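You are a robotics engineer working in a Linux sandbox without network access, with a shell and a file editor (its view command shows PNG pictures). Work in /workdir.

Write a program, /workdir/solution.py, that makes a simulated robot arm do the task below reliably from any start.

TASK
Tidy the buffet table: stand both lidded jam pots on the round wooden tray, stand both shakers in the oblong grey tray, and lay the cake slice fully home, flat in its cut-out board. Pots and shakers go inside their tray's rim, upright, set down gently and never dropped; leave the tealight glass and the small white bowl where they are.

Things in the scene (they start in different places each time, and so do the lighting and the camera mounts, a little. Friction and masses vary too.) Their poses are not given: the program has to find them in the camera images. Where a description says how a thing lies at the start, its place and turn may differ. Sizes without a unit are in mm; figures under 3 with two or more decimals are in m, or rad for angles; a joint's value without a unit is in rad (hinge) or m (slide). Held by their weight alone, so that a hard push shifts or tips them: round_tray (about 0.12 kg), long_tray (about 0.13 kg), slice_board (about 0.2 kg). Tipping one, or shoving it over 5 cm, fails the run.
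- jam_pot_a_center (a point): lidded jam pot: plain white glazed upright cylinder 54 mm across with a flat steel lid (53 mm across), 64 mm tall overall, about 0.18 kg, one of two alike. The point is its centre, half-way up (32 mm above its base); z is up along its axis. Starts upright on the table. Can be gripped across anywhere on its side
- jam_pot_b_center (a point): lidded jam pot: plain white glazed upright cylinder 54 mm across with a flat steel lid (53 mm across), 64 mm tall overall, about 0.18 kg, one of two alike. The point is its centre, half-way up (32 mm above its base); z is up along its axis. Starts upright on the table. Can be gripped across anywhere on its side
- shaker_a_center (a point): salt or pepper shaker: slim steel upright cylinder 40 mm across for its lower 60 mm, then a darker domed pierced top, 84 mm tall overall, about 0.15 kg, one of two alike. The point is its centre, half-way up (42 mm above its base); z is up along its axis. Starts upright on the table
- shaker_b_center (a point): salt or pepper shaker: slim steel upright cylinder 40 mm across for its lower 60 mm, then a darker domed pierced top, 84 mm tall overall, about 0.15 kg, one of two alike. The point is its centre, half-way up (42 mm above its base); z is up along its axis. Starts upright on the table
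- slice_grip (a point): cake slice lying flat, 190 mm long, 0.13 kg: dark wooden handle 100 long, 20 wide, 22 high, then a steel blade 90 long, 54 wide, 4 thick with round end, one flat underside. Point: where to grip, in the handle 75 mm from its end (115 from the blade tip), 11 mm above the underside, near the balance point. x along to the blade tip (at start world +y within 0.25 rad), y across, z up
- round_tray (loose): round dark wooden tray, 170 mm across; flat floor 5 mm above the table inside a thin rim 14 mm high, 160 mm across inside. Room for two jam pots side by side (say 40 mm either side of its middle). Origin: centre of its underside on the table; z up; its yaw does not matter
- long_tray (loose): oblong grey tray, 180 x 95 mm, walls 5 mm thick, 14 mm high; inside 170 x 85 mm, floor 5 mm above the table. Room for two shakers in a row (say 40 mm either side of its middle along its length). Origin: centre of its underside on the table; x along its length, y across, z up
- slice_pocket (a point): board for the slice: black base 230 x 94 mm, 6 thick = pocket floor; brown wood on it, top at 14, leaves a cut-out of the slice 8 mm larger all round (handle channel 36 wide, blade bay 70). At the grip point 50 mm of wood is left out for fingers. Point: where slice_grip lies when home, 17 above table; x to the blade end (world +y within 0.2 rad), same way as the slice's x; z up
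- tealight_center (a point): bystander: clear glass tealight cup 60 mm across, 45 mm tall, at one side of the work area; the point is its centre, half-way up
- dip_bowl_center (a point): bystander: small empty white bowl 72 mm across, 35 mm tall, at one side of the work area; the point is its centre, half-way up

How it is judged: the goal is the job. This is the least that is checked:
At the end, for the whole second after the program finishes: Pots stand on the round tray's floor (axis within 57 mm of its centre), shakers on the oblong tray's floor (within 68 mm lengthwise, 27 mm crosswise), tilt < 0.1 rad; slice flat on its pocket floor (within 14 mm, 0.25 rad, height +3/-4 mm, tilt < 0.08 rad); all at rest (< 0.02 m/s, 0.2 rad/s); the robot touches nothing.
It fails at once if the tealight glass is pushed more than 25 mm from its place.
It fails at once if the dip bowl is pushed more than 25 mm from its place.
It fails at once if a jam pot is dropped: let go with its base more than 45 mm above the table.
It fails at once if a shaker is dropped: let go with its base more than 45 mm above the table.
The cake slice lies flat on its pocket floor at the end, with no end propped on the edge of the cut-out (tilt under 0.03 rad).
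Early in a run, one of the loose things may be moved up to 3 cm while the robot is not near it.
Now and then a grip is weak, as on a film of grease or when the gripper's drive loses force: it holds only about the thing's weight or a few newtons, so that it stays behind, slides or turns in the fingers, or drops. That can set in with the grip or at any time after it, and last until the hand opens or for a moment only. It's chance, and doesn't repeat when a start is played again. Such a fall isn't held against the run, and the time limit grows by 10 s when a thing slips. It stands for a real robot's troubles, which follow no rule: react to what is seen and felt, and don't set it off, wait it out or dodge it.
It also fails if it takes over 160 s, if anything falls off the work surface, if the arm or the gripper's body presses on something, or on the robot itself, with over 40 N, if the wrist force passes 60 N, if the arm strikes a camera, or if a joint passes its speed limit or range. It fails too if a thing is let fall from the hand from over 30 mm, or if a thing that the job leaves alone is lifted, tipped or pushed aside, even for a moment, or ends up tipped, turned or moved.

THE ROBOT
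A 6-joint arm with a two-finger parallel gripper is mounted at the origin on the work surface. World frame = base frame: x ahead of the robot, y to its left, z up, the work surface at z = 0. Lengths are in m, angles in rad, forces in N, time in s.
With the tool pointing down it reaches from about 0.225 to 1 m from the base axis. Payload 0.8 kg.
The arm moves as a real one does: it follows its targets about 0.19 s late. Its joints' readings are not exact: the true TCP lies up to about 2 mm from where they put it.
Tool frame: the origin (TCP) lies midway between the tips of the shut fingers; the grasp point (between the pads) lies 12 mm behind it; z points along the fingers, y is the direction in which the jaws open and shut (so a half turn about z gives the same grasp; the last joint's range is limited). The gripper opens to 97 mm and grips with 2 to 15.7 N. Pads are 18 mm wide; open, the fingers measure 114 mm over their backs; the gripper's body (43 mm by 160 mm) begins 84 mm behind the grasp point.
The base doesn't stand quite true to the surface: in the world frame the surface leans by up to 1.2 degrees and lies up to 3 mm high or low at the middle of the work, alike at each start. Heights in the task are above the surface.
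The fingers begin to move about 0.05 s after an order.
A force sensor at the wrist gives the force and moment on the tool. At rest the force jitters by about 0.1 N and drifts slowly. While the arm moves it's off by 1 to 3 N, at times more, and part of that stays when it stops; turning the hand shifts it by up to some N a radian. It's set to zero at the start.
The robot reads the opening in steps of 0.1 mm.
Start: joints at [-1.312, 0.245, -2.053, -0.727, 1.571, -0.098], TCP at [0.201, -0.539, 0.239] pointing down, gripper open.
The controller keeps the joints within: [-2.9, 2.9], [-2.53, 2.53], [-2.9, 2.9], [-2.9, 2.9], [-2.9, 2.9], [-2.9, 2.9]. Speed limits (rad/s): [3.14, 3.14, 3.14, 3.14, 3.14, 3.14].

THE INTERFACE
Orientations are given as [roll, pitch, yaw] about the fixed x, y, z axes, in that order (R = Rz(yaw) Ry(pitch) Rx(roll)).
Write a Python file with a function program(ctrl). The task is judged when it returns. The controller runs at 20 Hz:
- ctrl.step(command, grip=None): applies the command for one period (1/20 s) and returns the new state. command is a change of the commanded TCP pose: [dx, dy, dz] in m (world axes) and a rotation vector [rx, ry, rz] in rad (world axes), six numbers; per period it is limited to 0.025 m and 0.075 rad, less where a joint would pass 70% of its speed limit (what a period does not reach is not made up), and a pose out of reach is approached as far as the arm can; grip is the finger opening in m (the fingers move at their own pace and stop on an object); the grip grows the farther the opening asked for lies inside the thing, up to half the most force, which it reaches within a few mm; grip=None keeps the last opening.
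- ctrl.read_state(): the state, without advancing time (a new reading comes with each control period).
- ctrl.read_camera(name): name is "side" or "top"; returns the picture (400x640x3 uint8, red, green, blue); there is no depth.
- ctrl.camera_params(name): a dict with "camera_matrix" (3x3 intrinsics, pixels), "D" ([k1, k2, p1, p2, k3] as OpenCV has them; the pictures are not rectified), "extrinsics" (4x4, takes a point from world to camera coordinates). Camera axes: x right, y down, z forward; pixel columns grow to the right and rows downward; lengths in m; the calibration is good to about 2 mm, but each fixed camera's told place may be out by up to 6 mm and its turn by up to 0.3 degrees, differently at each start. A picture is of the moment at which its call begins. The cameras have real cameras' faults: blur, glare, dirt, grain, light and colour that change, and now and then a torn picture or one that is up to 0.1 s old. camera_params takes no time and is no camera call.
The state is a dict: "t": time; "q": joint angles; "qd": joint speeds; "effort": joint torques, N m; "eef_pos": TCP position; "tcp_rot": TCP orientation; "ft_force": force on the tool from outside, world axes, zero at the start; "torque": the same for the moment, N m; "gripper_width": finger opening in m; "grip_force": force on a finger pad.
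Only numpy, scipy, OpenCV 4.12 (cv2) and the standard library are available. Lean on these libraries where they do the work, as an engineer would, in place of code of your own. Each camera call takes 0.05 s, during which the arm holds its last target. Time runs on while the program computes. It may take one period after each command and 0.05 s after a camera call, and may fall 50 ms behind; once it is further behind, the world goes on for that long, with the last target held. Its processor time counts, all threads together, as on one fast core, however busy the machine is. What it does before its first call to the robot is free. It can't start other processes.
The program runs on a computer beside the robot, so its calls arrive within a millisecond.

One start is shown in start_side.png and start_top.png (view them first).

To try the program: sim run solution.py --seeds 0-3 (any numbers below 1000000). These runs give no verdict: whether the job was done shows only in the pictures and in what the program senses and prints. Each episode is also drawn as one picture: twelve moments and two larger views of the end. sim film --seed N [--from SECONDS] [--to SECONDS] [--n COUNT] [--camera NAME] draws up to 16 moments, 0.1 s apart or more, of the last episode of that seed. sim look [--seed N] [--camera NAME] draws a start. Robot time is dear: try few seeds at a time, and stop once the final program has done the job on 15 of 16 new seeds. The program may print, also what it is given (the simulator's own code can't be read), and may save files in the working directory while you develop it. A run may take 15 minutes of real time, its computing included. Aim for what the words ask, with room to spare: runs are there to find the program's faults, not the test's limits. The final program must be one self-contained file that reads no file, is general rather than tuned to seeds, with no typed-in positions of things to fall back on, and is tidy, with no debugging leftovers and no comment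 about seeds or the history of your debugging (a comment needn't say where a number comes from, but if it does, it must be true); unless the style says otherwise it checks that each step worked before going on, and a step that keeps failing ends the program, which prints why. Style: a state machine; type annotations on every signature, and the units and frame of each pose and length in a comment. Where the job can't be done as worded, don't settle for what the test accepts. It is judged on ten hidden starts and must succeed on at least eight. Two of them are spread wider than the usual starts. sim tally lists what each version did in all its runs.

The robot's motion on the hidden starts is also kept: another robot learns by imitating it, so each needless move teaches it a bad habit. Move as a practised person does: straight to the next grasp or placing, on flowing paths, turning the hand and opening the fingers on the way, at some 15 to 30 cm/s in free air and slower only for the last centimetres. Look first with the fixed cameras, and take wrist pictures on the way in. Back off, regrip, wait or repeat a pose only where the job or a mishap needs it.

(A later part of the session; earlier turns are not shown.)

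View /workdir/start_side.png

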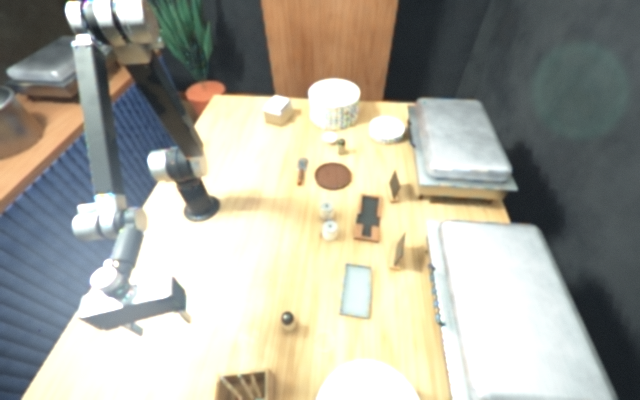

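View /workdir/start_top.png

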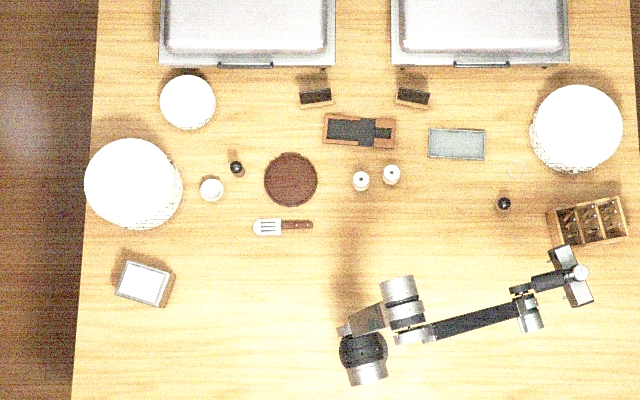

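```bash
cd /workdir && cat -n solution.py | sed -n 1,480p
```

```bash
cd /workdir && cat -n solution.py | sed -n '481,$p'
```

```text
     1	"""Tidy the buffet: jam pots on the round tray, shakers in the oblong tray, slice in its board.
     2	
     3	Things are found in the top camera by matching their outlines and are watched for the rest of the
     4	run. The camera's mounting error is worked out from where it sees the robot's own foot and hand.
     5	
     6	Lengths are in m, angles in rad, forces in N and times in s. Unless a comment says otherwise:
     7	  world frame   the robot's base frame, z up
     8	  seen frame    the world frame as the top camera's told (slightly wrong) pose gives it
     9	  pose          [x, y, yaw] of a thing on the table
    10	  hand pose     [x, y, z, yaw, tilt] of the TCP in the world frame. At zero the fingers point down
    11	                and the jaws open along y; tilt leans the gripper's body towards the heading yaw
    12	  disc          [x, y, radius], part of a footprint in plan view
    13	"""
    14	from __future__ import annotations
    15	
    16	import itertools
    17	from dataclasses import dataclass
    18	from enum import Enum, auto
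    19	from typing import Any, Callable
    20	
    21	import cv2
    22	import numpy as np
    23	from scipy.ndimage import gaussian_filter1d
    24	from scipy.spatial.distance import cdist
    25	from scipy.spatial.transform import Rotation
    26	
    27	Array = np.ndarray
    28	
    29	PERIOD = 0.05            # s, control period
    30	CRUISE = 0.28            # m/s in free air
    31	ACCELERATION = 0.9       # m/s^2, along a path
    32	CORNERING = 1.4          # m/s^2, across it
    33	TURN_RATE = 0.9          # rad/s of the hand's yaw
    34	TILT_RATE = 0.6          # rad/s of its tilt
    35	MAX_STEP = 0.022         # m per period, inside the controller's limit
    36	MAX_TURN = 0.068         # rad per period, inside the controller's limit
    37	WRIST_RANGE = 2.75       # rad, the part of the last joint's range that is used
    38	ARM_OFFSET = 0.056       # m, from the plane of the first joint sideways to the TCP
    39	PAD_DEPTH = 0.012        # m, from the TCP back to the grasp point
    40	SIDE_MARGIN = (0.015, 0.033)   # m at a path's ends and between: nearer things are passed over
    41	TOP_MARGIN = 0.022       # m, kept above the things passed over
    42	LOW_FLIGHT = 0.06        # m above the table, clears the glass even where it cannot be seen
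    43	LOOK_AHEAD = 0.17        # m in plan view short of a goal, where the last picture is taken
    44	TOUCH_FORCE = 3.0        # N, upward, that shows a thing to be standing
    45	BUMP_FORCE = 12.0        # N, that shows a collision
    46	FIRM_GRIP = 5.0          # N on a pad
    47	MAX_TRIES = 6            # per thing
    48	DOUBT_PLACED = 0.015     # m, how far from where it was set down a thing may be
    49	DOUBT_LOST = 0.09        # m, the same for a thing that was dropped
    50	WORK_LOW = np.array([0.25, -0.60])    # m, world xy: corners of the area that is searched
    51	WORK_HIGH = np.array([0.75, 0.60])
    52	SIDE_STRIP = np.array([[0.34, 0.30], [0.70, 0.55]])   # m, world x and |y|: searched for the glass
    53	ROOMY_X, ROOMY_Y = 0.75, 0.50         # m, world: the gripper's body is best kept within these
    54	
    55	
    56	def table_z(xy: Array) -> float:
    57	    """World height (m) of the surface at world xy (m); the plane was measured by touch."""
    58	    return float(-0.0020 + 0.0018 * xy[0] - 0.0066 * xy[1])
    59	
    60	
    61	def rot2(angle: float) -> Array:
    62	    """Plane rotation by an angle (rad)."""
    63	    return np.array([[np.cos(angle), -np.sin(angle)], [np.sin(angle), np.cos(angle)]])
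    64	
    65	
    66	def wrap(angle: float) -> float:
    67	    """The same angle (rad) within half a turn of zero."""
    68	    return float((angle + np.pi) % (2 * np.pi) - np.pi)
    69	
    70	
    71	def placed(rows: Array, pose: Array) -> Array:
    72	    """Rows that begin with xy (m) in a thing's own frame, with xy moved to the frame of its pose."""
    73	    return np.column_stack([rows[:, :2] @ rot2(pose[2]).T + pose[:2], rows[:, 2:]])
    74	
    75	
    76	def gaps(a: Array, b: Array) -> Array:
    77	    """Plan-view gap (m) from each disc of a to each disc of b, both in one frame."""
    78	    return cdist(a[:, :2], b[:, :2]) - a[:, 2:3] - b[:, 2]
    79	
    80	
    81	# ---------------------------------------------------------------------------------------- models
    82	# An outline has one row per edge point: x, y, z (m, in the thing's own frame, z above its base),
    83	# the outward normal nx, ny, and how surely the picture gets lighter and warmer along the normal.
    84	
    85	def arc(radius: float, z: float, light: float, warm: float, start: float = 0.0,
    86	        stop: float = 2 * np.pi, centre_x: float = 0.0) -> Array:
    87	    """Outline of a circular arc; lengths in m and angles in rad, own frame."""
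    88	    count = round(max(radius / 0.004, 3) * (stop - start))
    89	    angle = start + (np.arange(count) + 0.5) * (stop - start) / count
    90	    normal = np.column_stack([np.cos(angle), np.sin(angle)])
    91	    return np.column_stack([radius * normal + [centre_x, 0], np.full(count, z), normal,
    92	                            np.tile([light, warm], (count, 1))])
    93	
    94	
    95	def edge(corners_mm: list[tuple[float, float]], z: float, light: float, warm: float) -> Array:
    96	    """Outline through corners (mm, own frame) listed anticlockwise, at height z (m)."""
    97	    rows = []
    98	    corners = np.array(corners_mm) / 1000
    99	    for a, b in zip(corners, corners[1:]):
   100	        length = np.linalg.norm(b - a)
   101	        count = max(1, int(length / 0.005))
   102	        dx, dy = (b - a) / length
   103	        points = a + np.outer((np.arange(count) + 0.5) / count, b - a)
   104	        rows.append(np.column_stack([points, np.tile([z, dy, -dx, light, warm], (count, 1))]))
   105	    return np.vstack(rows)
   106	
   107	
   108	def mirrored(*parts: Array) -> Array:
   109	    """A whole outline from the parts on the +y side of a symmetric thing."""
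   110	    half = np.vstack(parts)
   111	    return np.vstack([half, half * [1, -1, 1, 1, -1, 1, 1]])
   112	
   113	
   114	def slice_outline(on_black: bool) -> Array:
   115	    """The cake slice as it looks on wood, or on the black floor of its pocket."""
   116	    blade, handle = ((-1, 0), (0, -0.4)) if on_black else ((0, 1), (0.5, 0))
   117	    slots = [edge([(87, y + 2.5 * side), (44, y + 2.5 * side)][::side], 0.004, 0.5, 0)
   118	             for y, side in ((0, 1), (13, 1), (13, -1))]
   119	    rivets = [arc(0.0035, 0.022, -0.6, 0, stop=np.pi, centre_x=x) for x in (-0.0225, -0.0585)]
   120	    return mirrored(arc(0.027, 0.004, *blade, stop=np.pi / 2, centre_x=0.088),
   121	                    edge([(88, 27), (25, 27), (25, 10)], 0.004, *blade),
   122	                    edge([(25, 0), (25, 10)], 0.018, 1, 0),
   123	                    edge([(25, 10), (-75, 10), (-75, 0)], 0.018, *handle), *slots, *rivets)
   124	
   125	
   126	def pot_outline(light: float, warm: float) -> Array:
   127	    """A pot's lid, with the given contrast at its edge, and the dark knob on it."""
   128	    return np.vstack([arc(0.027, 0.062, light, warm), arc(0.006, 0.064, 1.8, 0)])
   129	
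   130	
   131	@dataclass(frozen=True, eq=False)
   132	class Kind:
   133	    """What is known beforehand about one sort of thing."""
   134	    name: str
   135	    outline: Array
   136	    min_score: float          # the least match score (0 to 1) that counts as seeing it
   137	    height: float             # m, above its base
   138	    discs: Array              # footprint, m, own frame
   139	    turn: float = 0.0         # rad either side of world +y searched for its x axis; 0 if round
   140	    width: float = 0.0        # m, between the pads when gripped
   141	    opening: float = 0.0      # m, between the pads before and after
   142	    tip_height: float = 0.0   # m, of the fingertips above its base when gripped
   143	
   144	
   145	POT = Kind("jam pot", pot_outline(0, 1), 0.66, 0.064, np.array([[0, 0, 0.027]]),
   146	           width=0.054, opening=0.082, tip_height=0.025)
   147	SHAKER = Kind("shaker", arc(0.0195, 0.065, 1, 0), 0.76, 0.084, np.array([[0, 0, 0.020]]),
   148	              width=0.040, opening=0.068, tip_height=0.033)
   149	# A fallen thing has its origin under its middle and x towards its top.
   150	FALLEN_POT = Kind("fallen jam pot",
   151	                  mirrored(edge([(33, 0), (33, 24)], 0.035, 0, 2),
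   152	                           edge([(29, 26), (21, 26)], 0.027, 0, 0.3),
   153	                           edge([(20, 0), (20, 15)], 0.052, -1, 0),
   154	                           edge([(20, 15), (20, 25)], 0.044, -1, 0),
   155	                           edge([(19, 27), (-33, 27), (-33, 0)], 0.027, -0.8, 0.8)),
   156	                  0.50, 0.054, np.array([[x, 0, 0.029] for x in (-0.012, 0.012)]),
   157	                  turn=np.pi, width=0.054, opening=0.082, tip_height=0.019)
   158	FALLEN_SHAKER = Kind("fallen shaker",
   159	                     mirrored(arc(0.019, 0.022, 1, 0, stop=np.pi / 2, centre_x=0.023),
   160	                              edge([(21, 17), (21, 0)], 0.035, 1.5, 0),
   161	                              edge([(18, 20), (-42, 20), (-42, 0)], 0.022, 0, 0.8)),
   162	                     0.70, 0.040, np.array([[x, 0, 0.021] for x in (-0.025, 0, 0.022)]),
   163	                     turn=np.pi, width=0.040, opening=0.068, tip_height=0.012)
   164	SLICE = Kind("cake slice", slice_outline(on_black=False), 0.55, 0.022,
   165	             np.array([[-0.06, 0, 0.018], [-0.03, 0, 0.018], [0, 0, 0.018], [0.045, 0, 0.034],
   166	                       [0.088, 0, 0.028]]), turn=1.1, width=0.020, opening=0.042, tip_height=0.006)
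   167	ROUND_TRAY = Kind("round tray", arc(0.085, 0.012, 1, 0), 0.45, 0.014, np.array([[0, 0, 0.085]]))
   168	LONG_TRAY = Kind("oblong tray",
   169	                 mirrored(edge([(90, 0), (90, 47.5), (-90, 47.5), (-90, 0)], 0.008, 0.35, 1)),
   170	                 0.38, 0.014, np.array([[x, 0, 0.048] for x in (-0.045, 0, 0.045)]), turn=0.7)
   171	BOARD = Kind("slice board",
   172	             mirrored(edge([(123, 0), (123, 35), (21, 35), (21, 47)], 0.010, 1, 0.4),
   173	                      edge([(21, 47), (-28, 47)], 0.003, 1, 0.4),
   174	                      edge([(-28, 47), (-28, 18), (-83, 18), (-83, 0)], 0.010, 1, 0.4)),
   175	             0.55, 0.014, np.array([[x, 0, 0.047] for x in (-0.05, 0, 0.045, 0.09)]), turn=0.7)
   176	BOWL = Kind("bowl", arc(0.0355, 0.033, -0.7, 1), 0.55, 0.035, np.array([[0, 0, 0.036]]))
   177	GLASS = Kind("glass", np.vstack([arc(0.0315, 0.04, 0, 1), arc(0.0245, 0.04, 0, -1)]),
   178	             0.12, 0.045, np.array([[0, 0, 0.032]]))
   179	
   180	# The parts of the rim of the robot's foot that the arm leaves in view at the start; world frame.
   181	FOOT = np.vstack([arc(0.072, 0.005, 1, 0.5, 0.8, 2.4), arc(0.072, 0.005, 1, 0.5, -1.75, -0.85)])
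   182	BODY_BOTTOM, BODY_TOP = 0.096, 0.160      # m above the TCP: the gripper's body in the pictures
   183	
   184	LOOSE = (POT, SHAKER, SLICE, FALLEN_POT, FALLEN_SHAKER)
   185	UPRIGHT = {FALLEN_POT: POT, FALLEN_SHAKER: SHAKER}
   186	HOLDER = {POT: ROUND_TRAY, SHAKER: LONG_TRAY, SLICE: BOARD}
   187	FLOOR = {ROUND_TRAY: 0.005, LONG_TRAY: 0.005, BOARD: 0.006}        # m above the table
   188	SLOTS = {POT: (-0.037, 0.037), SHAKER: (-0.04, 0.04), SLICE: (0.0,)}   # m along the holder's x
   189	IN_HOLDER = {POT: pot_outline(-0.7, 0.4), SLICE: slice_outline(on_black=True)}   # outlines there
   190	HOME_TOLERANCE = {POT: 0.012, SHAKER: 0.015, SLICE: 0.006}         # m from the slot
   191	
   192	
   193	# ---------------------------------------------------------------------------------------- vision
   194	
   195	class TopCamera:
   196	    """Matches outlines in a plan view made from the top camera, and learns the camera's error."""
   197	
   198	    CELL = 0.002                          # m, size of a plan-view cell
   199	    ORIGIN = np.array([-0.20, -0.90])     # m, seen-frame xy of cell (0, 0)
   200	    SHAPE = (620, 900)                    # cells along x and y
   201	
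   202	    def __init__(self, params: dict[str, Any]) -> None:
   203	        extrinsics = np.array(params["extrinsics"])
   204	        rotation, shift = extrinsics[:3, :3], extrinsics[:3, 3]
   205	        self.eye = -rotation.T @ shift    # m, seen frame
   206	        cell_to_table = np.array([[0, self.CELL, self.ORIGIN[0]], [self.CELL, 0, self.ORIGIN[1]],
   207	                                  [0, 0, 1]])
   208	        cell_to_ray = np.column_stack([rotation[:, :2], shift]) @ cell_to_table
   209	        self.maps = cv2.initUndistortRectifyMap(
   210	            np.array(params["camera_matrix"]), np.array(params["D"]), np.linalg.inv(cell_to_ray),
   211	            np.eye(3), self.SHAPE[::-1], cv2.CV_32FC1)
   212	        # Seen minus world position: shift in x and y (m), turn (rad) and scale about the base.
   213	        self.error = np.zeros(4)
   214	        self.covariance = np.diag(np.square([0.007, 0.007, 0.0025, 0.004]))
   215	        self.fine = self.sharp = self.coarse = np.zeros((*self.SHAPE, 4), np.float32)
   216	
   217	    def load(self, picture: Array) -> None:
   218	        """Turn a picture into plan-view gradients of lightness and warmth. `fine` and `coarse` level
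   219	        off at 1 just above the grain, to recognise things; `sharp` keeps its peaks, to place them."""
   220	        smooth = cv2.GaussianBlur(picture.astype(np.float32), (0, 0), 0.6)
   221	        grey = cv2.cvtColor(smooth, cv2.COLOR_RGB2GRAY) + 10
   222	        warmth = (smooth[..., 0] - smooth[..., 2]) / np.median(grey[::8, ::8])
   223	        fine, sharp = [], []
   224	        for channel, floor in ((np.log(grey), 0.012), (warmth, 0.005)):
   225	            plan = cv2.remap(channel, *self.maps, cv2.INTER_LINEAR, borderMode=cv2.BORDER_REPLICATE)
   226	            along_x = cv2.Sobel(plan, -1, 0, 1, scale=1 / 8)
   227	            along_y = cv2.Sobel(plan, -1, 1, 0, scale=1 / 8)
   228	            size = cv2.magnitude(along_x, along_y)
   229	            grain = max(floor, 4 * float(np.median(size[220:470:4, 200:700:4])))   # over the work area
   230	            for planes, level in ((fine, grain), (sharp, 5 * grain)):
   231	                scale = np.sqrt(size * size + level * level)
   232	                planes += [along_x / scale, along_y / scale]
   233	        self.fine, self.sharp = cv2.merge(fine), cv2.merge(sharp)
   234	        self.coarse = cv2.pyrDown(self.fine)
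   235	
   236	    def on_table(self, points: Array) -> Array:
   237	        """Where the camera's rays through points (m, xyz) meet z = 0 (m, xy); seen frame."""
   238	        stretch = self.eye[2] / (self.eye[2] - points[..., 2:])
   239	        return self.eye[:2] + (points[..., :2] - self.eye[:2]) * stretch
   240	
   241	    def _samples(self, outline: Array, pose: Array) -> tuple[Array, Array]:
< truncated lines 242-245 >
...l * outline[:, 5:6], normal * outline[:, 6:7]])
   246	        return (self.on_table(points) - self.ORIGIN) / self.CELL, weights / np.abs(outline[:, 5:]).sum()
   247	
   248	    def _fits(self, field: Array, outline: Array, pose: Array, shifts: Array) -> Array:
   249	        """The fit to a gradient field of an outline at a pose, for each xy shift (m); seen frame."""
   250	        cells, weights = self._samples(outline, pose)
   251	        cells = (cells + shifts[:, None] / self.CELL)[..., ::-1].astype(np.float32)
   252	        return cv2.remap(field, cells, None, cv2.INTER_LINEAR).reshape(len(shifts), -1) @ weights.ravel()
   253	
   254	    def score(self, outline: Array, pose: Array) -> float:
   255	        """How well an outline at a pose (seen frame) fits the picture; 1 is perfect."""
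   256	        return float(self._fits(self.fine, outline, pose, np.zeros((1, 2)))[0])
   257	
   258	    def refine(self, outline: Array, pose: Array, turns: bool) -> tuple[Array, float]:
   259	        """The best-fitting pose (seen frame) next to a rough one, and its score."""
   260	        ticks = np.arange(-4, 5)
   261	        grid = np.array(list(itertools.product(ticks, ticks)))
   262	        for pitch in (0.0016, 0.0004):     # m; the turn's pitch moves a point 0.1 m out as far
   263	            yaws = pose[2] + (ticks * pitch / 0.1 if turns else np.zeros(1))
   264	            fits = np.array([self._fits(self.sharp, outline, np.array([*pose[:2], yaw]), grid * pitch)
   265	                             for yaw in yaws])
   266	            turn, shift = np.unravel_index(fits.argmax(), fits.shape)
   267	            pose = np.array([*pose[:2] + grid[shift] * pitch, yaws[turn]])
   268	        return pose, self.score(outline, pose)
   269	
   270	    def search(self, outline: Array, low: Array, high: Array, yaws: Array,
   271	               count: int) -> list[tuple[Array, float]]:
   272	        """The best poses and scores, best first, between two corners (m, xy); seen frame."""
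   273	        middle, z = (low + high) / 2, outline[:, 2].mean()
   274	        first, centre, last = (self.on_table(np.array([[*low, z], [*middle, z], [*high, z]]))
   275	                               - self.ORIGIN) / (2 * self.CELL)
   276	        first, last = first.astype(int), last.astype(int) + 1
   277	        maps = []
   278	        for yaw in yaws:
   279	            cells, weights = self._samples(outline, np.array([*middle, yaw]))
   280	            cells = np.round(cells / 2 - centre).astype(int)
   281	            kernel = np.zeros((*(np.ptp(cells, axis=0) + 1), 4), np.float32)
   282	            np.add.at(kernel, tuple((cells - cells.min(0)).T), weights)
   283	            a, b = first + cells.min(0), last + cells.max(0) + 1
   284	            maps.append(cv2.matchTemplate(self.coarse[a[0]:b[0], a[1]:b[1]], kernel, cv2.TM_CCORR))
   285	        best, best_yaw = np.max(maps, 0), yaws[np.argmax(maps, 0)]
   286	        found = []
   287	        for _ in range(count):
   288	            i, j = np.unravel_index(best.argmax(), best.shape)
   289	            xy = middle + (first + [i, j] - centre) * 2 * self.CELL * (1 - z / self.eye[2])
   290	            found.append(self.refine(outline, np.array([*xy, best_yaw[i, j]]), len(yaws) > 1))
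   291	            cv2.circle(best, (int(j), int(i)), 7, -1, -1)
   292	        return sorted(found, key=lambda match: -match[1])
   293	
   294	    @staticmethod
   295	    def _error_terms(xy: Array) -> Array:
   296	        """Matrix that takes the error's four numbers to an offset (m) at xy (m, either frame)."""
   297	        return np.array([[1, 0, -xy[1], xy[0]], [0, 1, xy[0], xy[1]]])
   298	
   299	    def to_world(self, pose: Array) -> Array:
   300	        """A seen-frame pose in the world frame."""
   301	        return pose - [*self._error_terms(pose) @ self.error, self.error[2]]
   302	
   303	    def to_seen(self, pose: Array) -> Array:
   304	        """A world-frame pose in the seen frame."""
   305	        return pose + [*self._error_terms(pose) @ self.error, self.error[2]]
   306	
   307	    def learn(self, outline: Array, pose: Array, spread: float) -> None:
   308	        """Kalman update of the error from a part of the robot at a known pose (world frame);
   309	        spread (m) is how well that part can be located."""
   310	        guess = self.to_seen(pose)
   311	        seen, score = self.search(outline, guess[:2] - 0.016, guess[:2] + 0.016, pose[2:], 1)[0]
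   312	        terms, surprise = self._error_terms(pose), seen[:2] - guess[:2]
   313	        inverse = np.linalg.inv(terms @ self.covariance @ terms.T + spread ** 2 * np.eye(2))
   314	        if score > 0.45 and surprise @ inverse @ surprise < 12:
   315	            gain = self.covariance @ terms.T @ inverse
   316	            self.error = self.error + gain @ surprise
   317	            self.covariance = self.covariance - gain @ terms @ self.covariance
   318	
   319	    def learn_from_hand(self, hand: Array) -> None:
   320	        """Update the error from the silhouette of the gripper's body at a hand pose."""
   321	        ends = [(21.5, 30), (21.5, 80), (-21.5, 80), (-21.5, 30)]
   322	        outline = mirrored(edge(ends, hand[2] - table_z(hand), 1, 0.5))
   323	        faces_camera = outline[:, 3:5] @ rot2(hand[3]).T @ (self.eye[:2] - hand[:2]) > 0
   324	        outline[:, 2] += np.where(faces_camera, BODY_BOTTOM, BODY_TOP)
   325	        self.learn(outline, hand[[0, 1, 3]], 0.0025)
   326	
   327	    def hides(self, hand: Array, discs: Array) -> bool:
   328	        """Whether the arm at a hand pose may cover any of the discs (world frame)."""
   329	        tip = self.on_table(hand[:3] + [0, 0, BODY_TOP])
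   330	        arm = np.column_stack([np.linspace([0, 0], tip, 16), np.linspace(0.15, 0.10, 16)])
   331	        return bool(gaps(arm, discs).min() < 0)
   332	
   333	
   334	@dataclass(eq=False)
   335	class Thing:
   336	    """One thing on the table."""
   337	    kind: Kind
   338	    seen: Array                # pose, seen frame
   339	    score: float               # match score in full view
   340	    doubt: float = 0.0         # m, how far from there it may be; 0 once it has been seen there
   341	    fresh: bool = True         # seen in the latest picture
   342	    tries: int = 0
   343	
   344	
   345	class Scene:
   346	    """What is on the table, kept up to date from the camera."""
   347	
   348	    def __init__(self, camera: TopCamera) -> None:
   349	        self.camera = camera
   350	        self.things: list[Thing] = []
   351	
   352	    def of(self, *kinds: Kind) -> list[Thing]:
   353	        """The things of the given kinds."""
   354	        return [thing for thing in self.things if thing.kind in kinds]
   355	
   356	    def pose(self, thing: Thing) -> Array:
   357	        """A thing's pose, world frame."""
   358	        return self.camera.to_world(thing.seen)
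   359	
   360	    def discs(self, thing: Thing) -> Array:
   361	        """A thing's footprint, world frame."""
   362	        return placed(thing.kind.discs, self.pose(thing))
   363	
   364	    def base_z(self, thing: Thing) -> float:
   365	        """World height (m) of what a thing stands on: the table or a holder's floor."""
   366	        point = np.array([[*self.pose(thing)[:2], 0]])
   367	        floors = [FLOOR[holder.kind] for holder in self.of(*FLOOR)
   368	                  if gaps(point, self.discs(holder)).min() < 0]
   369	        return table_z(point[0]) + max(floors, default=0.0)
   370	
   371	    def obstacles(self, but: Thing | None) -> Array:
   372	        """Discs of the things that stand out, each with the height of its top (m); world frame."""
   373	        return np.array([[*disc, self.base_z(thing) + thing.kind.height]
   374	                         for thing in self.things if thing is not but and thing.kind not in FLOOR
   375	                         for disc in self.discs(thing)])
   376	
   377	    def slot(self, kind: Kind, along: float) -> Array:
   378	        """Pose (world frame) of the place `along` m from the origin of this kind's holder."""
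   379	        holder = self.pose(self.of(HOLDER[kind])[0])
   380	        return holder + [*rot2(holder[2]) @ [along, 0], 0]
   381	
   382	    def is_home(self, thing: Thing) -> bool:
   383	        """Whether every part of a thing lies where it would in one of its slots."""
   384	        for along in SLOTS.get(thing.kind, ()):
   385	            miss = self.discs(thing) - placed(thing.kind.discs, self.slot(thing.kind, along))
   386	            if np.linalg.norm(miss, axis=1).max() < HOME_TOLERANCE[thing.kind]:
   387	                return True
   388	        return False
   389	
   390	    def free_slots(self, thing: Thing) -> list[float]:
   391	        """The slots (m along the holder's x) for a thing that nothing else stands in."""
   392	        others = np.vstack([self.discs(other) for other in self.of(*LOOSE) if other is not thing])
   393	        return [along for along in SLOTS[thing.kind]
   394	                if gaps(placed(thing.kind.discs, self.slot(thing.kind, along)), others).min() > 0.003]
   395	
   396	    def free_spot(self, thing: Thing) -> Array:
   397	        """World xy (m) of a roomy spot on the table near a thing."""
   398	        others = np.vstack([self.discs(other) for other in self.things if other is not thing])
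   399	        spots = np.array([[x, y, 0] for x in np.arange(0.34, 0.6, 0.02)
   400	                          for y in np.arange(-0.34, 0.35, 0.02)])
   401	        room = np.minimum(gaps(spots, others).min(1), 0.12)
   402	        return spots[np.argmax(room - 0.1 * np.linalg.norm(spots[:, :2] - thing.seen[:2], axis=1)), :2]
   403	
   404	    @staticmethod
   405	    def _first_free(kind: Kind, matches: list[tuple[Array, float]], others: list[Thing]) -> list[Thing]:
   406	        """The first good match (seen frame), if any, that overlaps none of the other things."""
   407	        for pose, score in matches:
   408	            discs = placed(kind.discs, pose)
   409	            if score >= kind.min_score and all(
   410	                    gaps(discs, placed(other.kind.discs, other.seen)).min() > -0.016 for other in others):
   411	                return [Thing(kind, pose, score)]
   412	        return []
   413	
   414	    def survey(self) -> str:
   415	        """Find everything afresh; returns the name of a missing thing, or an empty string."""
   416	        self.things = []
   417	        # The large things come first. The small round ones resemble each other, so the best match
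   418	        # of any of them is taken in turn.
   419	        for counts in ({ROUND_TRAY: 1, BOARD: 1, LONG_TRAY: 1, SLICE: 1}, {POT: 2, SHAKER: 2, BOWL: 1}):
   420	            matches = []
   421	            for kind, count in counts.items():
   422	                yaws = np.pi / 2 + np.linspace(-kind.turn, kind.turn, 1 + round(kind.turn / 0.05))
   423	                matches += [(kind, match) for match in self.camera.search(
   424	                    kind.outline, WORK_LOW, WORK_HIGH, yaws, 2 if kind.turn else 4 * count)]
   425	            for kind, match in sorted(matches, key=lambda item: -item[1][1]):
   426	                if len(self.of(kind)) < counts[kind]:
   427	                    self.things += self._first_free(kind, [match], self.things)
   428	            for kind, count in counts.items():
   429	                if len(self.of(kind)) < count and kind is not BOWL:
   430	                    return kind.name
   431	        self.things += self._find_glass()
   432	        return ""
   433	
   434	    def _find_glass(self) -> list[Thing]:
   435	        """The best guess at the faint glass, which stands on the side away from the bowl. Unlike
   436	        solid things it shows both edges of its rim."""
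   437	        sides = [-np.sign(bowl.seen[1]) for bowl in self.of(BOWL)] or [-1, 1]
   438	        rims = np.split(GLASS.outline, [np.count_nonzero(GLASS.outline[:, 6] > 0)])
   439	        matches = []
   440	        for side in sides:
   441	            low, high = np.sort(SIDE_STRIP * [1, side], axis=0)
   442	            matches += [(pose, min(self.camera.score(rim, pose) for rim in rims))
   443	                        for pose, _ in self.camera.search(GLASS.outline, low, high, np.zeros(1), 8)]
   444	        return self._first_free(GLASS, sorted(matches, key=lambda match: -match[1]), self.things)
   445	
   446	    def _outline_at(self, kind: Kind, pose: Array) -> Array:
   447	        """How a kind of thing looks at a pose (seen frame): that depends on what is behind it."""
   448	        for holder in self.of(HOLDER[kind]) if kind in IN_HOLDER else ():
   449	            if gaps(np.array([[*pose[:2], 0]]), placed(holder.kind.discs, holder.seen)).min() < -0.008:
   450	                return IN_HOLDER[kind]
   451	        return kind.outline
   452	
   453	    def _locate(self, thing: Thing, in_view: bool) -> tuple[Array, float]:
   454	        """The pose (seen frame) and score of a thing within a few cm of where it is thought to be."""
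   455	        kind, outline = thing.kind, self._outline_at(thing.kind, thing.seen)
   456	        pose, score = self.camera.refine(outline, thing.seen, kind.turn > 0)
   457	        if score < 0.93 * thing.score and (in_view or not thing.doubt):
   458	            steps = 0 if not kind.turn else 5 if in_view else 1
   459	            yaws = thing.seen[2] + 0.13 * np.arange(-steps, steps + 1)
   460	            matches = self.camera.search(outline, thing.seen[:2] - 0.04, thing.seen[:2] + 0.04, yaws, 1)
   461	            others = [other for other in self.of(*LOOSE) if other is not thing and kind in LOOSE]
   462	            for match in self._first_free(kind, matches, others):
   463	                if match.score > score + 0.1:
   464	                    return match.seen, match.score
   465	        return pose, score
   466	
   467	    def track(self, hand: Array, held: Thing | None) -> bool:
   468	        """Follow the loose things in a picture taken at a hand pose; returns whether one of them
   469	        has shifted or vanished."""
   470	        changed = False
   471	        for thing in self.of(*LOOSE, *FLOOR):
   472	            if thing is held or thing.doubt >= DOUBT_LOST:
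   473	                continue
   474	            in_view = not self.camera.hides(hand, self.discs(thing))
   475	            pose, score = self._locate(thing, in_view)
   476	            shifted = not thing.doubt and np.linalg.norm(pose[:2] - thing.seen[:2]) > 0.005
   477	            # A large thing's shift shows even when the arm covers part of it.
   478	            needed = thing.score * (0.7 if shifted and thing.kind not in (POT, SHAKER) else 0.92)
   479	            thing.fresh = score > (min(needed, thing.kind.min_score) if in_view else needed)
   480	            if thing.fresh:
```

```text
   481	                thing.seen, thing.doubt, changed = pose, 0.0, changed or shifted
   482	            elif in_view and not thing.doubt and thing.kind in LOOSE:
   483	                thing.doubt, changed = DOUBT_PLACED, True
   484	        return bool(changed)
   485	
   486	    def find_again(self, thing: Thing, hand: Array) -> None:
   487	        """Look for a thing in doubt at any turn, clear of the arm at a hand pose; if it is not
   488	        found the doubt grows."""
   489	        low, high = (np.clip(thing.seen[:2] + way * (thing.doubt + 0.08), WORK_LOW, WORK_HIGH)
   490	                     for way in (-1, 1))
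   491	        others = [other for other in self.of(*LOOSE, BOWL) if not other.doubt]
   492	        found = []
   493	        for kind in next((pair for pair in UPRIGHT.items() if thing.kind in pair), (thing.kind,)):
   494	            # Each quarter of the turns gives its own best, so that look-alike turns are told apart.
   495	            quarters = np.split(np.linspace(-np.pi, np.pi, 52), 4) if kind.turn else [np.zeros(1)]
   496	            outlines = [kind.outline] + ([IN_HOLDER[kind]] if kind in IN_HOLDER else [])
   497	            for outline, yaws in itertools.product(outlines, quarters):
   498	                matches = [(pose, score) for pose, score in self.camera.search(outline, low, high, yaws, 3)
   499	                           if outline is self._outline_at(kind, pose)
   500	                           and not self.camera.hides(hand, placed(kind.discs, pose))]
   501	                found += self._first_free(kind, matches, others)
   502	        if found:
   503	            best = max(found, key=lambda match: match.score)
   504	            thing.kind, thing.seen, thing.score, thing.doubt = best.kind, best.seen, best.score, 0.0
   505	        else:
   506	            thing.doubt += DOUBT_LOST
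   507	
   508	
   509	# ---------------------------------------------------------------------------------------- motion
   510	
   511	def finger_discs(opening: float) -> Array:
   512	    """Footprint (m, hand frame) of the fingers at an opening (m)."""
   513	    return np.array([[0, side * (opening / 2 + 0.003), 0.010] for side in (-1, 1)])
   514	
   515	
   516	def wrist_allows(xy: Array, yaw: float, spare: float = 0.0) -> bool:
   517	    """Whether the last joint can give the hand this yaw at xy (m, world frame) with an angle to
   518	    spare (rad)."""
   519	    first_joint = np.arctan2(xy[1], xy[0]) - np.arcsin(ARM_OFFSET / np.hypot(xy[0], xy[1]))
   520	    return bool(abs(first_joint - yaw) < WRIST_RANGE - spare)
   521	
   522	
   523	def best_yaw(xy: Array, opening: float, obstacles: Array, now: float) -> float:
   524	    """Hand yaw (rad) at xy (m) that leaves the open fingers room and is a small turn from `now`;
   525	    world frame."""
   526	    def cost(yaw: float) -> float:
   527	        gap = gaps(placed(finger_discs(opening), np.array([*xy[:2], yaw])), obstacles).min()
   528	        reach = np.abs(xy[:2]) + 0.08 * np.abs([np.sin(yaw), np.cos(yaw)])
   529	        overhang = np.maximum(reach - [ROOMY_X, ROOMY_Y], 0).sum()
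   530	        return 150 * max(0.02 - gap, 0) + 20 * overhang + abs(yaw - now)
   531	
   532	    return min((yaw for yaw in now + np.arange(-30, 31) * 0.1 if wrist_allows(xy, yaw)), key=cost)
   533	
   534	
   535	def attitude(hand: Array) -> Rotation:
   536	    """The tool's orientation (world frame) at a hand pose."""
   537	    return Rotation.from_euler("xyz", [np.pi, hand[4], hand[3]])
   538	
   539	
   540	def leans(hand: Array) -> bool:
   541	    """Whether a hand pose is tilted."""
   542	    return bool(abs(hand[4]) > 0.01)
   543	
   544	
   545	def leaning(grasp: Array, yaw: float, tilt: float) -> Array:
   546	    """The hand pose with its grasp point at `grasp` (m, xyz) and the given angles (rad); world frame."""
   547	    hand = np.array([*grasp, yaw, tilt])
   548	    hand[:3] += attitude(hand).apply([0, 0, PAD_DEPTH])
   549	    return hand
   550	
   551	
   552	def leaning_room(hand: Array, opening: float, obstacles: Array) -> float:
   553	    """Least room (m) that the gripper, at an opening (m), and the wrist have at a hand pose, from the
   554	    obstacles (world frame), the table and the tall things around the work; negative if the pose is
   555	    awkward for the joints. The parts are taken as spheres."""
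   556	    turned = attitude(hand)
   557	    fingers = hand[:3] + turned.apply([[0, y, -z] for y in finger_discs(opening)[:, 1]
   558	                                       for z in (0.01, 0.04, 0.07)])
   559	    body = hand[:3] + turned.apply([[0, y, -z] for y in (-0.06, 0, 0.06) for z in (0.115, 0.145)])
   560	    knuckle = hand[:3] + turned.apply([0, 0, -0.185])
   561	    # The wrist link lies in the arm's plane, square to the fingers.
   562	    sideways = np.array([-knuckle[1], knuckle[0], 0]) / np.hypot(knuckle[0], knuckle[1])
   563	    link = np.cross(sideways, turned.apply([0, 0, 1]))
   564	    if np.linalg.norm(link) < 0.6 or not wrist_allows(knuckle, hand[3], 0.4):
   565	        return -1.0
   566	    wrist = knuckle + 0.147 * link / np.linalg.norm(link)
   567	    centres = np.vstack([fingers, body, np.linspace(knuckle, wrist, 4), wrist - 0.05 * sideways])
   568	    radii = np.repeat([0.009, 0.028, 0.03, 0.04], [6, 6, 3, 2])
   569	    bottom = centres[:, 2] - radii
   570	    from_things = np.maximum(gaps(np.column_stack([centres[:, :2], radii]), obstacles),
   571	                             bottom[:, None] - obstacles[:, 3])
   572	    inside = np.minimum(ROOMY_X - centres[:, 0], ROOMY_Y - np.abs(centres[:, 1])) - radii + 0.03
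   573	    return float(min(from_things.min(), np.maximum(inside, bottom - 0.13).min(), bottom[6:].min() - 0.02))
   574	
   575	
   576	def arch(start: Array, goal: Array, rise: float, sink: float, moving: Array, hang: float,
   577	         obstacles: Array) -> Array:
   578	    """Hand poses along an arch between two hand poses, straight in plan view.
   579	
   580	    It goes straight up for `rise` m and ends straight down for `sink` m. The moving discs (hand
   581	    frame), which hang `hang` m below the TCP, pass over the obstacles (world frame).
   582	    """
   583	    share = (1 - np.cos(np.linspace(0, np.pi, 121))) / 2
   584	    poses = start + np.outer(share, goal - start)
   585	    poses[:, 3:] = start[3:] + np.outer(share ** 2 * (3 - 2 * share), goal[3:] - start[3:])
   586	    span = max(float(np.linalg.norm(goal[:2] - start[:2])), 1e-4)
   587	    margins = np.interp(span * np.minimum(share, 1 - share), [0.02, 0.08], SIDE_MARGIN)
   588	    near = np.array([gaps(placed(moving, pose[[0, 1, 3]]), obstacles).min(0) for pose in poses])
   589	    needed = np.where(near < margins[:, None], obstacles[:, 3], -1.0).max(1) + TOP_MARGIN + hang
   590	    ends = [max(start[2] + rise, needed[0]), max(goal[2] + sink, needed[-1])]
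   591	    crown = min(0.04, 0.3 * span)
   592	    top = max(needed.max() + crown / 4, table_z(start) + LOW_FLIGHT + hang,
   593	              ends[0] + crown * (rise > 0), ends[1] + crown * (sink > 0))
   594	    poses[:, 2] = top
   595	    room = span / 2 if top > max(ends) else span
   596	    for end, away in zip(ends, (span * share, span * (1 - share))):
   597	        # Each corner is the widest parabola that clears the obstacles.
   598	        for width in min(room, 2.2 * (top - end) + 0.01) * 0.75 ** np.arange(10):
   599	            bend = top - (top - end) * (1 - np.sqrt(np.minimum(away / width, 1))) ** 2
   600	            if np.all(bend >= needed - 1e-6):
   601	                break
   602	        poses[:, 2] = np.minimum(poses[:, 2], bend)
   603	    return np.vstack([start, poses, goal])
   604	
   605	
   606	def timed(path: Array, last_speed: float) -> Array:
   607	    """A path of hand poses sampled once a period, slowing to `last_speed` (m/s) for its end."""
   608	    def resample(at: Array, marks: Array, rows: Array) -> Array:
   609	        return np.column_stack([np.interp(at, marks, column) for column in rows.T])
   610	
   611	    moves = np.diff(path, axis=0) * [1, 1, 1, CRUISE / TURN_RATE, CRUISE / TILT_RATE]
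   612	    marks = np.r_[0, np.cumsum(np.linalg.norm(moves, axis=1) + 1e-9)]
   613	    along, spacing = np.linspace(0, marks[-1], 4 + int(marks[-1] / 0.003), retstep=True)
   614	    poses = resample(along, marks, path)
   615	    bend = np.linalg.norm(gaussian_filter1d(np.gradient(poses[:, :3], axis=0), 3, axis=0, order=1,
   616	                                            mode="nearest"), axis=1) / spacing ** 2
   617	    limit = np.minimum(np.sqrt(CORNERING / (bend + 1e-6)), last_speed + 4 * (along[-1] - along))
   618	    limit = np.minimum(limit, CRUISE)
   619	    limit[0] = 0.0
   620	    speed = np.sqrt(np.min(limit ** 2 + 2 * ACCELERATION * np.abs(along[:, None] - along), axis=1))
   621	    times = np.r_[0, np.cumsum(2 * spacing / (speed[1:] + speed[:-1]))]
   622	    return resample(np.arange(PERIOD, times[-1] + PERIOD, PERIOD), times, poses)
   623	
   624	
   625	class Arm:
   626	    """The controller, addressed in absolute hand poses."""
   627	
   628	    def __init__(self, ctrl: Any) -> None:
   629	        self.ctrl = ctrl
   630	        self.state: dict[str, Any] = ctrl.read_state()
   631	        self.target = np.array([*self.state["eef_pos"], self.state["tcp_rot"][2], 0.0])   # hand pose
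   632	        self.opening = float(self.state["gripper_width"])                                 # m, asked for
   633	
   634	    @property
   635	    def hand(self) -> Array:
   636	        """The measured hand pose."""
   637	        _, tilt, yaw = self.state["tcp_rot"]
   638	        return np.array([*self.state["eef_pos"], self.target[3] + wrap(yaw - self.target[3]), tilt])
   639	
   640	    @property
   641	    def force(self) -> Array:
   642	        """Force (N) on the tool, world frame."""
   643	        return np.array(self.state["ft_force"])
   644	
   645	    @property
   646	    def width(self) -> float:
   647	        """The measured finger opening (m)."""
   648	        return float(self.state["gripper_width"])
   649	
   650	    def step(self, pose: Array) -> None:
   651	        """One period towards a hand pose."""
   652	        change = pose - self.target
   653	        change /= max(1.0, np.linalg.norm(change[:3]) / MAX_STEP, np.linalg.norm(change[3:]) / MAX_TURN)
   654	        turn = (attitude(self.target + change) * attitude(self.target).inv()).as_rotvec()
   655	        self.target = self.target + change
   656	        self.state = self.ctrl.step(np.r_[change[:3], turn], self.opening)
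   657	
   658	    def hold_until(self, done: Callable[[], bool], seconds: float) -> bool:
   659	        """Hold the target until a condition is met; False if the time (s) runs out."""
   660	        for _ in range(round(seconds / PERIOD)):
   661	            if done():
   662	                return True
   663	            self.step(self.target)
   664	        return done()
   665	
   666	    def has_arrived(self) -> bool:
   667	        """Whether the hand has caught up with its target."""
   668	        return bool(np.linalg.norm(self.hand[:3] - self.target[:3]) < 0.0025)
   669	
   670	    def stop(self) -> None:
   671	        """Pull the target back to where the hand is, so that it presses no further."""
   672	        here = np.r_[self.hand[:3], self.target[3:]]
   673	        while np.abs(here - self.target).max() > 1e-6:
   674	            self.step(here)
   675	
   676	
   677	# -------------------------------------------------------------------------------------- planning
   678	
   679	@dataclass
   680	class Transfer:
   681	    """One pick and place. The hand poses are functions, as they follow the latest picture."""
   682	    thing: Thing
   683	    pick: Callable[[], Array]
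   684	    place: Callable[[], Array]
   685	    turn: float                # rad, the hand's yaw less the thing's
   686	    becomes: Kind              # what the thing is once it has been set down
   687	
   688	
   689	def pick_height(scene: Scene, thing: Thing, hand_yaw: float) -> float:
   690	    """World z (m) for the fingertips on a thing; they keep above the edge of a holder it lies beside
   691	    or across. The hand's yaw (rad) is in the world frame."""
   692	    pose, z = scene.pose(thing), scene.base_z(thing) + thing.kind.tip_height
   693	    fingers = placed(finger_discs(thing.kind.opening), np.array([*pose[:2], hand_yaw]))
   694	    for holder in scene.of(*FLOOR):
   695	        in_finger_gap = holder.kind is BOARD and np.linalg.norm(thing.seen[:2] - holder.seen[:2]) < 0.012
   696	        if gaps(fingers, scene.discs(holder)).min() < -0.002 and not in_finger_gap:
   697	            z = max(z, table_z(pose) + holder.kind.height + 0.003)
   698	    return z
   699	
   700	
   701	def plan_homing(scene: Scene, thing: Thing, along: float, now: float) -> Transfer:
   702	    """Take a thing to the slot `along` m from its holder's origin, the hand's yaw being `now`
   703	    (rad, world frame)."""
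   704	    kind, pose, home = thing.kind, scene.pose(thing), scene.slot(thing.kind, along)
   705	    if kind is SLICE:
   706	        swing = wrap(home[2] - pose[2])
   707	        pick_yaw = min((yaw for yaw in wrap(pose[2]) + np.pi * np.arange(-2, 3) if wrist_allows(pose, yaw)),
   708	                       key=lambda yaw: abs(yaw - now) + 10 * (not wrist_allows(home, yaw + swing)))
   709	        place_yaw = pick_yaw + swing
   710	    else:
   711	        pick_yaw = best_yaw(pose, kind.opening, scene.obstacles(thing), now)
   712	        place_yaw = best_yaw(home, kind.opening, scene.obstacles(thing), pick_yaw)
   713	
   714	    def pick() -> Array:
   715	        x, y, heading = scene.pose(thing)
   716	        return np.array([x, y, pick_height(scene, thing, pick_yaw), pick_yaw + heading - pose[2], 0.0])
   717	
   718	    def place() -> Array:
   719	        x, y, heading = slot = scene.slot(kind, along)
   720	        z = table_z(slot) + FLOOR[HOLDER[kind]] + kind.tip_height
   721	        return np.array([x, y, z, place_yaw + heading - home[2], 0.0])
   722	
   723	    return Transfer(thing, pick, place, pick_yaw - pose[2], kind)
   724	
   725	
   726	def plan_upending(scene: Scene, thing: Thing) -> Transfer | None:
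   727	    """Stand a fallen thing on a free spot: grip it leaning towards its top, and swing the hand a
   728	    quarter turn about the jaws' axis. None if there is no room for that."""
   729	    pose, spot, obstacles = scene.pose(thing), scene.free_spot(thing), scene.obstacles(thing)
   730	    lying = np.array([*pose[:2], pick_height(scene, thing, pose[2]) + PAD_DEPTH])
   731	    standing = np.array([*spot, table_z(spot) + UPRIGHT[thing.kind].height / 2])
   732	    options = []
   733	    for half_turns, lean in itertools.product(range(-2, 3), np.radians([15, 25, 35, 45, 60])):
   734	        way = (-1) ** half_turns
   735	        pick = leaning(lying, wrap(pose[2]) + half_turns * np.pi, way * lean)
< truncated lines 256-285 >
...: each state's method does its step and returns the next state."""
   766	
   767	    def __init__(self, ctrl: Any) -> None:
   768	        self.ctrl = ctrl
   769	        self.camera = TopCamera(ctrl.camera_params("top"))
   770	        self.scene = Scene(self.camera)
   771	        self.arm = Arm(ctrl)
   772	        self.job: Transfer           # set by CHOOSE
   773	        self.rise = 0.0              # m, straight up, that frees the fingers from where they are
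   774	        self.held_width = 0.0        # m, the opening on the thing when it was gripped
   775	        self.reason = ""             # why the job failed
   776	
   777	    def run(self) -> None:
   778	        """Step through the states until the job is done or has failed."""
   779	        steps = {State.SURVEY: self.survey, State.CHOOSE: self.choose, State.REACH: self.reach,
   780	                 State.GRIP: self.grip, State.CARRY: self.carry, State.RELEASE: self.release,
   781	                 State.INSPECT: self.inspect}
   782	        state = State.SURVEY
   783	        while state in steps:
   784	            state = steps[state]()
   785	        print("Done: everything was seen in its place." if state is State.DONE
   786	              else f"Stopped: {self.reason}.")
   787	
   788	    def survey(self) -> State:
   789	        """Locate the robot and everything on the table from the start pose."""
   790	        for frames in (3, 5, 7):
   791	            self.take_picture(frames)
   792	            missing = self.scene.survey()
   793	            if not missing:
   794	                self.camera.learn(FOOT, np.zeros(3), 0.0015)
   795	                self.camera.learn_from_hand(self.arm.hand)
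   796	                return State.CHOOSE
   797	        return self.fail(f"no {missing} found in the top camera")
   798	
   799	    def choose(self) -> State:
   800	        """Plan the next transfer, for the least travel. A thing in sight is preferred, and the slice
   801	        comes last, when the camera's error is known best."""
   802	        scene = self.scene
   803	        astray = [thing for thing in scene.of(*LOOSE)
   804	                  if thing.doubt >= DOUBT_LOST or not scene.is_home(thing)]
   805	        if any(thing.doubt for thing in astray or scene.things):
   806	            return State.INSPECT
   807	        if not astray:
   808	            return State.DONE
   809	
   810	        def travel(order: tuple[Thing, ...]) -> float:
   811	            stops = [self.arm.target[:2]]
   812	            for thing in order:
   813	                stops += [scene.pose(thing)[:2], scene.slot(thing.kind, 0.0)[:2]]
   814	            return float(np.linalg.norm(np.diff(stops, axis=0), axis=1).sum()
   815	                         + 10 * (order[-1].kind is not SLICE) + 0.5 * (not order[0].fresh))
   816	
   817	        fallen = scene.of(*UPRIGHT)
   818	        job = next(filter(None, (plan_upending(scene, thing) for thing in fallen)), None)
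   819	        if not job:
   820	            orders = [order for order in itertools.permutations(t for t in astray if t not in fallen)
   821	                      if order and scene.free_slots(order[0])]
   822	            if not orders:
   823	                return self.fail(f"there is no room to move the {astray[0].kind.name}")
   824	            thing, *rest = min(orders, key=travel)
   825	            # The first of a pair leaves the nearer slot to the second, which need not pass over it.
   826	            twin = next((other for other in rest if other.kind is thing.kind), thing)
   827	            along = max(scene.free_slots(thing), key=lambda along: np.linalg.norm(
   828	                scene.slot(thing.kind, along)[:2] - scene.pose(twin)[:2]))
   829	            job = plan_homing(scene, thing, along, self.arm.target[3])
   830	        self.job = job
   831	        job.thing.tries += 1
   832	        if job.thing.tries > MAX_TRIES:
   833	            return self.fail(f"the {job.thing.kind.name} is still not home after {MAX_TRIES} tries")
   834	        return State.REACH
   835	
   836	    def reach(self) -> State:
   837	        """Bring the open fingers down around the thing."""
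   838	        arm, kind = self.arm, self.job.thing.kind
   839	        if self.fly(self.job.pick, kind.height - kind.tip_height + 0.012, 0.04, kind.opening, self.bumped):
   840	            arm.hold_until(lambda: arm.has_arrived() or self.bumped(), 0.5)
   841	            if not self.bumped():
   842	                return State.GRIP
   843	        self.back_off()
   844	        return self.mishap("the hand ran into something on the way")
   845	
   846	    def grip(self) -> State:
   847	        """Close the fingers and check that they hold the thing firmly."""
   848	        arm, kind = self.arm, self.job.thing.kind
   849	        arm.opening = kind.width - 0.018
   850	        arm.step(arm.target)
   851	        arm.step(arm.target)
   852	        self.look_at_rest()
   853	        firm = arm.hold_until(lambda: arm.state["grip_force"] > FIRM_GRIP, 0.8)
   854	        arm.step(arm.target)
   855	        if abs(arm.width - kind.width) > 0.006:
   856	            return self.mishap(f"the fingers closed to {1000 * arm.width:.0f} mm")
   857	        if not firm:
   858	            self.open_fingers()
   859	            return self.retry(State.GRIP, "the grip is weak")
   860	        self.held_width = arm.width
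   861	        self.rise = max(kind.height - kind.tip_height, 0.03)
   862	        return State.CARRY
   863	
   864	    def carry(self) -> State:
   865	        """Take the thing to its place and lower it until it stands."""
   866	        arm, job = self.arm, self.job
   867	        lifts: list[float] = []      # N, upward force on the tool in each period
   868	
   869	        def arrived() -> bool:
   870	            return bool(np.linalg.norm(arm.hand[:2] - job.place()[:2]) < 0.006)
   871	
   872	        def must_stop() -> bool:
   873	            lifts.append(arm.force[2])
   874	            touched = arrived() and lifts[-1] - np.median(lifts[-15:]) > TOUCH_FORCE
   875	            return touched or self.lost_hold() or self.bumped()
   876	
   877	        stopped = not self.fly(job.place, 0.03, 0.015, arm.opening, must_stop, job)
   878	        for _ in range(0 if stopped else 24):
   879	            arm.step(arm.target - [0, 0, 0.0005, 0, 0])
   880	            if must_stop():
   881	                break
   882	        if not self.lost_hold():
   883	            arm.stop()
   884	            if not arrived():
   885	                self.back_off()
   886	                return self.retry(State.CARRY, "it ran into something on the way")
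   887	        grasp = arm.hand[:3] - attitude(arm.hand).apply([0, 0, PAD_DEPTH])
   888	        heading = arm.hand[3] - job.turn if job.becomes.turn else 0.0
   889	        job.thing.kind, job.thing.seen = job.becomes, self.camera.to_seen(np.array([*grasp[:2], heading]))
   890	        return self.mishap("it slipped out of the fingers") if self.lost_hold() else State.RELEASE
   891	
   892	    def release(self) -> State:
   893	        """Open the fingers; whether the thing is home is seen once the arm has moved on."""
   894	        arm, thing = self.arm, self.job.thing
   895	        arm.opening = thing.kind.opening
   896	        arm.step(arm.target)
   897	        self.look_at_rest()
   898	        if not self.open_fingers():
   899	            return self.fail("the fingers do not open")
   900	        thing.doubt = DOUBT_PLACED
   901	        self.rise = thing.kind.height - thing.kind.tip_height + 0.012
   902	        return State.CHOOSE
   903	
   904	    def inspect(self) -> State:
   905	        """Draw the arm aside, just far enough, and find the things in doubt."""
   906	        arm, scene = self.arm, self.scene
   907	        unsure = [thing for thing in scene.things if thing.doubt]
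   908	        worst = max(unsure, key=lambda thing: thing.doubt)
   909	        if worst.doubt > 3.5 * DOUBT_LOST:
   910	            return self.fail(f"the {worst.kind.name} cannot be found again")
   911	        discs = np.vstack([scene.discs(thing) + [0, 0, thing.doubt] for thing in unsure])
   912	        yaw = arm.target[3]
   913	        # Hand poses to choose from, on arcs about the base and above the tallest thing.
   914	        spots = [np.array([reach * np.cos(bearing), reach * np.sin(bearing), 0.15, yaw, 0.0])
   915	                 for reach in np.arange(0.32, 0.63, 0.06) for bearing in np.arange(-1.2, 1.21, 0.08)]
   916	        spot = min((spot for spot in spots if abs(spot[1]) < 0.45 and wrist_allows(spot, yaw)),
   917	                   key=lambda spot: np.linalg.norm(spot - arm.target) + 10 * self.camera.hides(spot, discs))
   918	        if not self.fly(lambda: spot, 0.0, 0.05, arm.opening, self.bumped):
   919	            self.back_off()
   920	            return self.fail("the hand ran into something while drawing aside")
   921	        self.rise = 0.0
   922	        arm.hold_until(lambda: np.linalg.norm(arm.hand - arm.target) < 0.01, 0.5)
   923	        self.look(None, 3)
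   924	        for thing in unsure:
   925	            if thing.doubt:
   926	                scene.find_again(thing, arm.hand)
   927	        return State.CHOOSE
   928	
   929	    def fail(self, reason: str) -> State:
   930	        """Give up, for the reason given."""
   931	        self.reason = reason
   932	        return State.FAILED
   933	
   934	    def report(self, what: str) -> None:
   935	        """Print what went wrong with the thing being moved."""
   936	        print(f"{self.arm.state['t']:.1f} s, {self.job.thing.kind.name}: {what}")
   937	
   938	    def retry(self, state: State, what: str) -> State:
   939	        """Do a step that went wrong once more, unless the thing's tries are used up."""
   940	        self.report(what)
   941	        self.job.thing.tries += 1
   942	        return state if self.job.thing.tries <= MAX_TRIES else self.fail(f"{what}, time after time")
   943	
   944	    def mishap(self, what: str) -> State:
   945	        """After a step went wrong, go and look for the thing with the fingers open."""
   946	        thing = self.job.thing
   947	        self.report(what)
   948	        self.rise = max(table_z(self.arm.hand) + thing.kind.height + TOP_MARGIN - self.arm.target[2], 0.0)
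   949	        self.arm.opening = thing.kind.opening
   950	        if self.rise and not self.open_fingers():
   951	            return self.fail("the fingers do not open")
   952	        thing.doubt = DOUBT_LOST
   953	        return State.INSPECT
   954	
   955	    def back_off(self) -> None:
   956	        """Take the pressure off whatever the hand has run into."""
   957	        self.arm.stop()
   958	        self.arm.step(self.arm.target + [0, 0, 0.01, 0, 0])
   959	        self.arm.hold_until(lambda: not self.bumped(), 0.6)
   960	
   961	    def open_fingers(self) -> bool:
   962	        """Open the fingers until they are clear of the thing; False if they stick."""
   963	        kind = self.job.thing.kind
   964	        self.arm.opening = kind.opening
   965	        return self.arm.hold_until(lambda: self.arm.width > kind.width + 0.008, 1.0)
   966	
   967	    def bumped(self) -> bool:
   968	        """Whether the hand has run into something."""
   969	        return bool(np.linalg.norm(self.arm.force) > BUMP_FORCE)
   970	
   971	    def lost_hold(self) -> bool:
   972	        """Whether the fingers have closed past the thing they held."""
   973	        return self.arm.width < self.held_width - 0.005
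   974	
   975	    def take_picture(self, frames: int) -> None:
   976	        """Load a top picture; the median of several frames sheds grain and tears."""
   977	        pictures = [self.ctrl.read_camera("top") for _ in range(frames)]
   978	        self.camera.load(np.median(pictures, axis=0) if frames > 1 else pictures[0])
   979	
   980	    def look(self, held: Thing | None, frames: int = 1) -> None:
   981	        """Bring the scene up to date, looking again if something seems to have changed."""
   982	        for _ in range(3):
   983	            self.take_picture(frames)
   984	            if not self.scene.track(self.arm.hand, held):
   985	                break
   986	
   987	    def look_at_rest(self) -> None:
   988	        """While the fingers move, update the scene and the camera's error, unless the hand leans."""
   989	        if not leans(self.arm.target):
   990	            self.look(self.job.thing)
   991	            self.camera.learn_from_hand(self.arm.hand)
   992	
   993	    def fly(self, goal: Callable[[], Array], sink: float, last_speed: float, opening: float,
   994	            alarm: Callable[[], bool], load: Transfer | None = None) -> bool:
   995	        """Arch over to a goal hand pose, which may shift with the picture taken on the way, and end
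   996	        with `sink` m straight down, slowing to `last_speed` (m/s). The fingers go to `opening` (m)
   997	        once they are clear. Returns False as soon as the alarm goes."""
   998	        arm, planned, held = self.arm, goal(), load.thing if load else None
   999	        leaning_flight = leans(arm.target) or leans(planned)
  1000	        moving, hang = finger_discs(max(opening, arm.width)), 0.0
  1001	        if leaning_flight:             # a leaning hand sweeps wide and low
  1002	            moving, hang = np.array([[0, 0, 0.3]]), 0.05
  1003	        elif load:
  1004	            carried = placed(load.thing.kind.discs, np.array([0, 0, -load.turn]))
  1005	            moving, hang = np.vstack([moving, carried]), load.thing.kind.tip_height
  1006	        clear_z = arm.target[2] + self.rise - 0.002
  1007	        poses = timed(arch(arm.target, planned, self.rise, sink, moving, hang,
  1008	                           self.scene.obstacles(held)), last_speed)
  1009	        far = np.flatnonzero(np.linalg.norm(poses[:, :2] - planned[:2], axis=1) > LOOK_AHEAD)
  1010	        look_at = far[-1] if len(far) and sink and not leaning_flight else -1
  1011	        shift, wanted = np.zeros(5), np.zeros(5)
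  1012	        for i, pose in enumerate(poses):
  1013	            shift += 0.25 * (wanted - shift)
  1014	            if arm.hand[2] > clear_z:
  1015	                arm.opening = opening
  1016	            if i == look_at - 1:       # the picture takes a period: split the jump around it
  1017	                arm.step((pose + poses[i + 1]) / 2 + shift)
  1018	            elif i == look_at:
  1019	                self.look(held)
  1020	                wanted = goal() - planned
  1021	            else:
  1022	                arm.step(pose + shift)
  1023	            if alarm():
  1024	                return False
  1025	        arm.opening = opening
  1026	        return True
  1027	
  1028	
  1029	def program(ctrl: Any) -> None:
  1030	    """Entry point."""
  1031	    cv2.setNumThreads(1)
  1032	    Tidier(ctrl).run()
```

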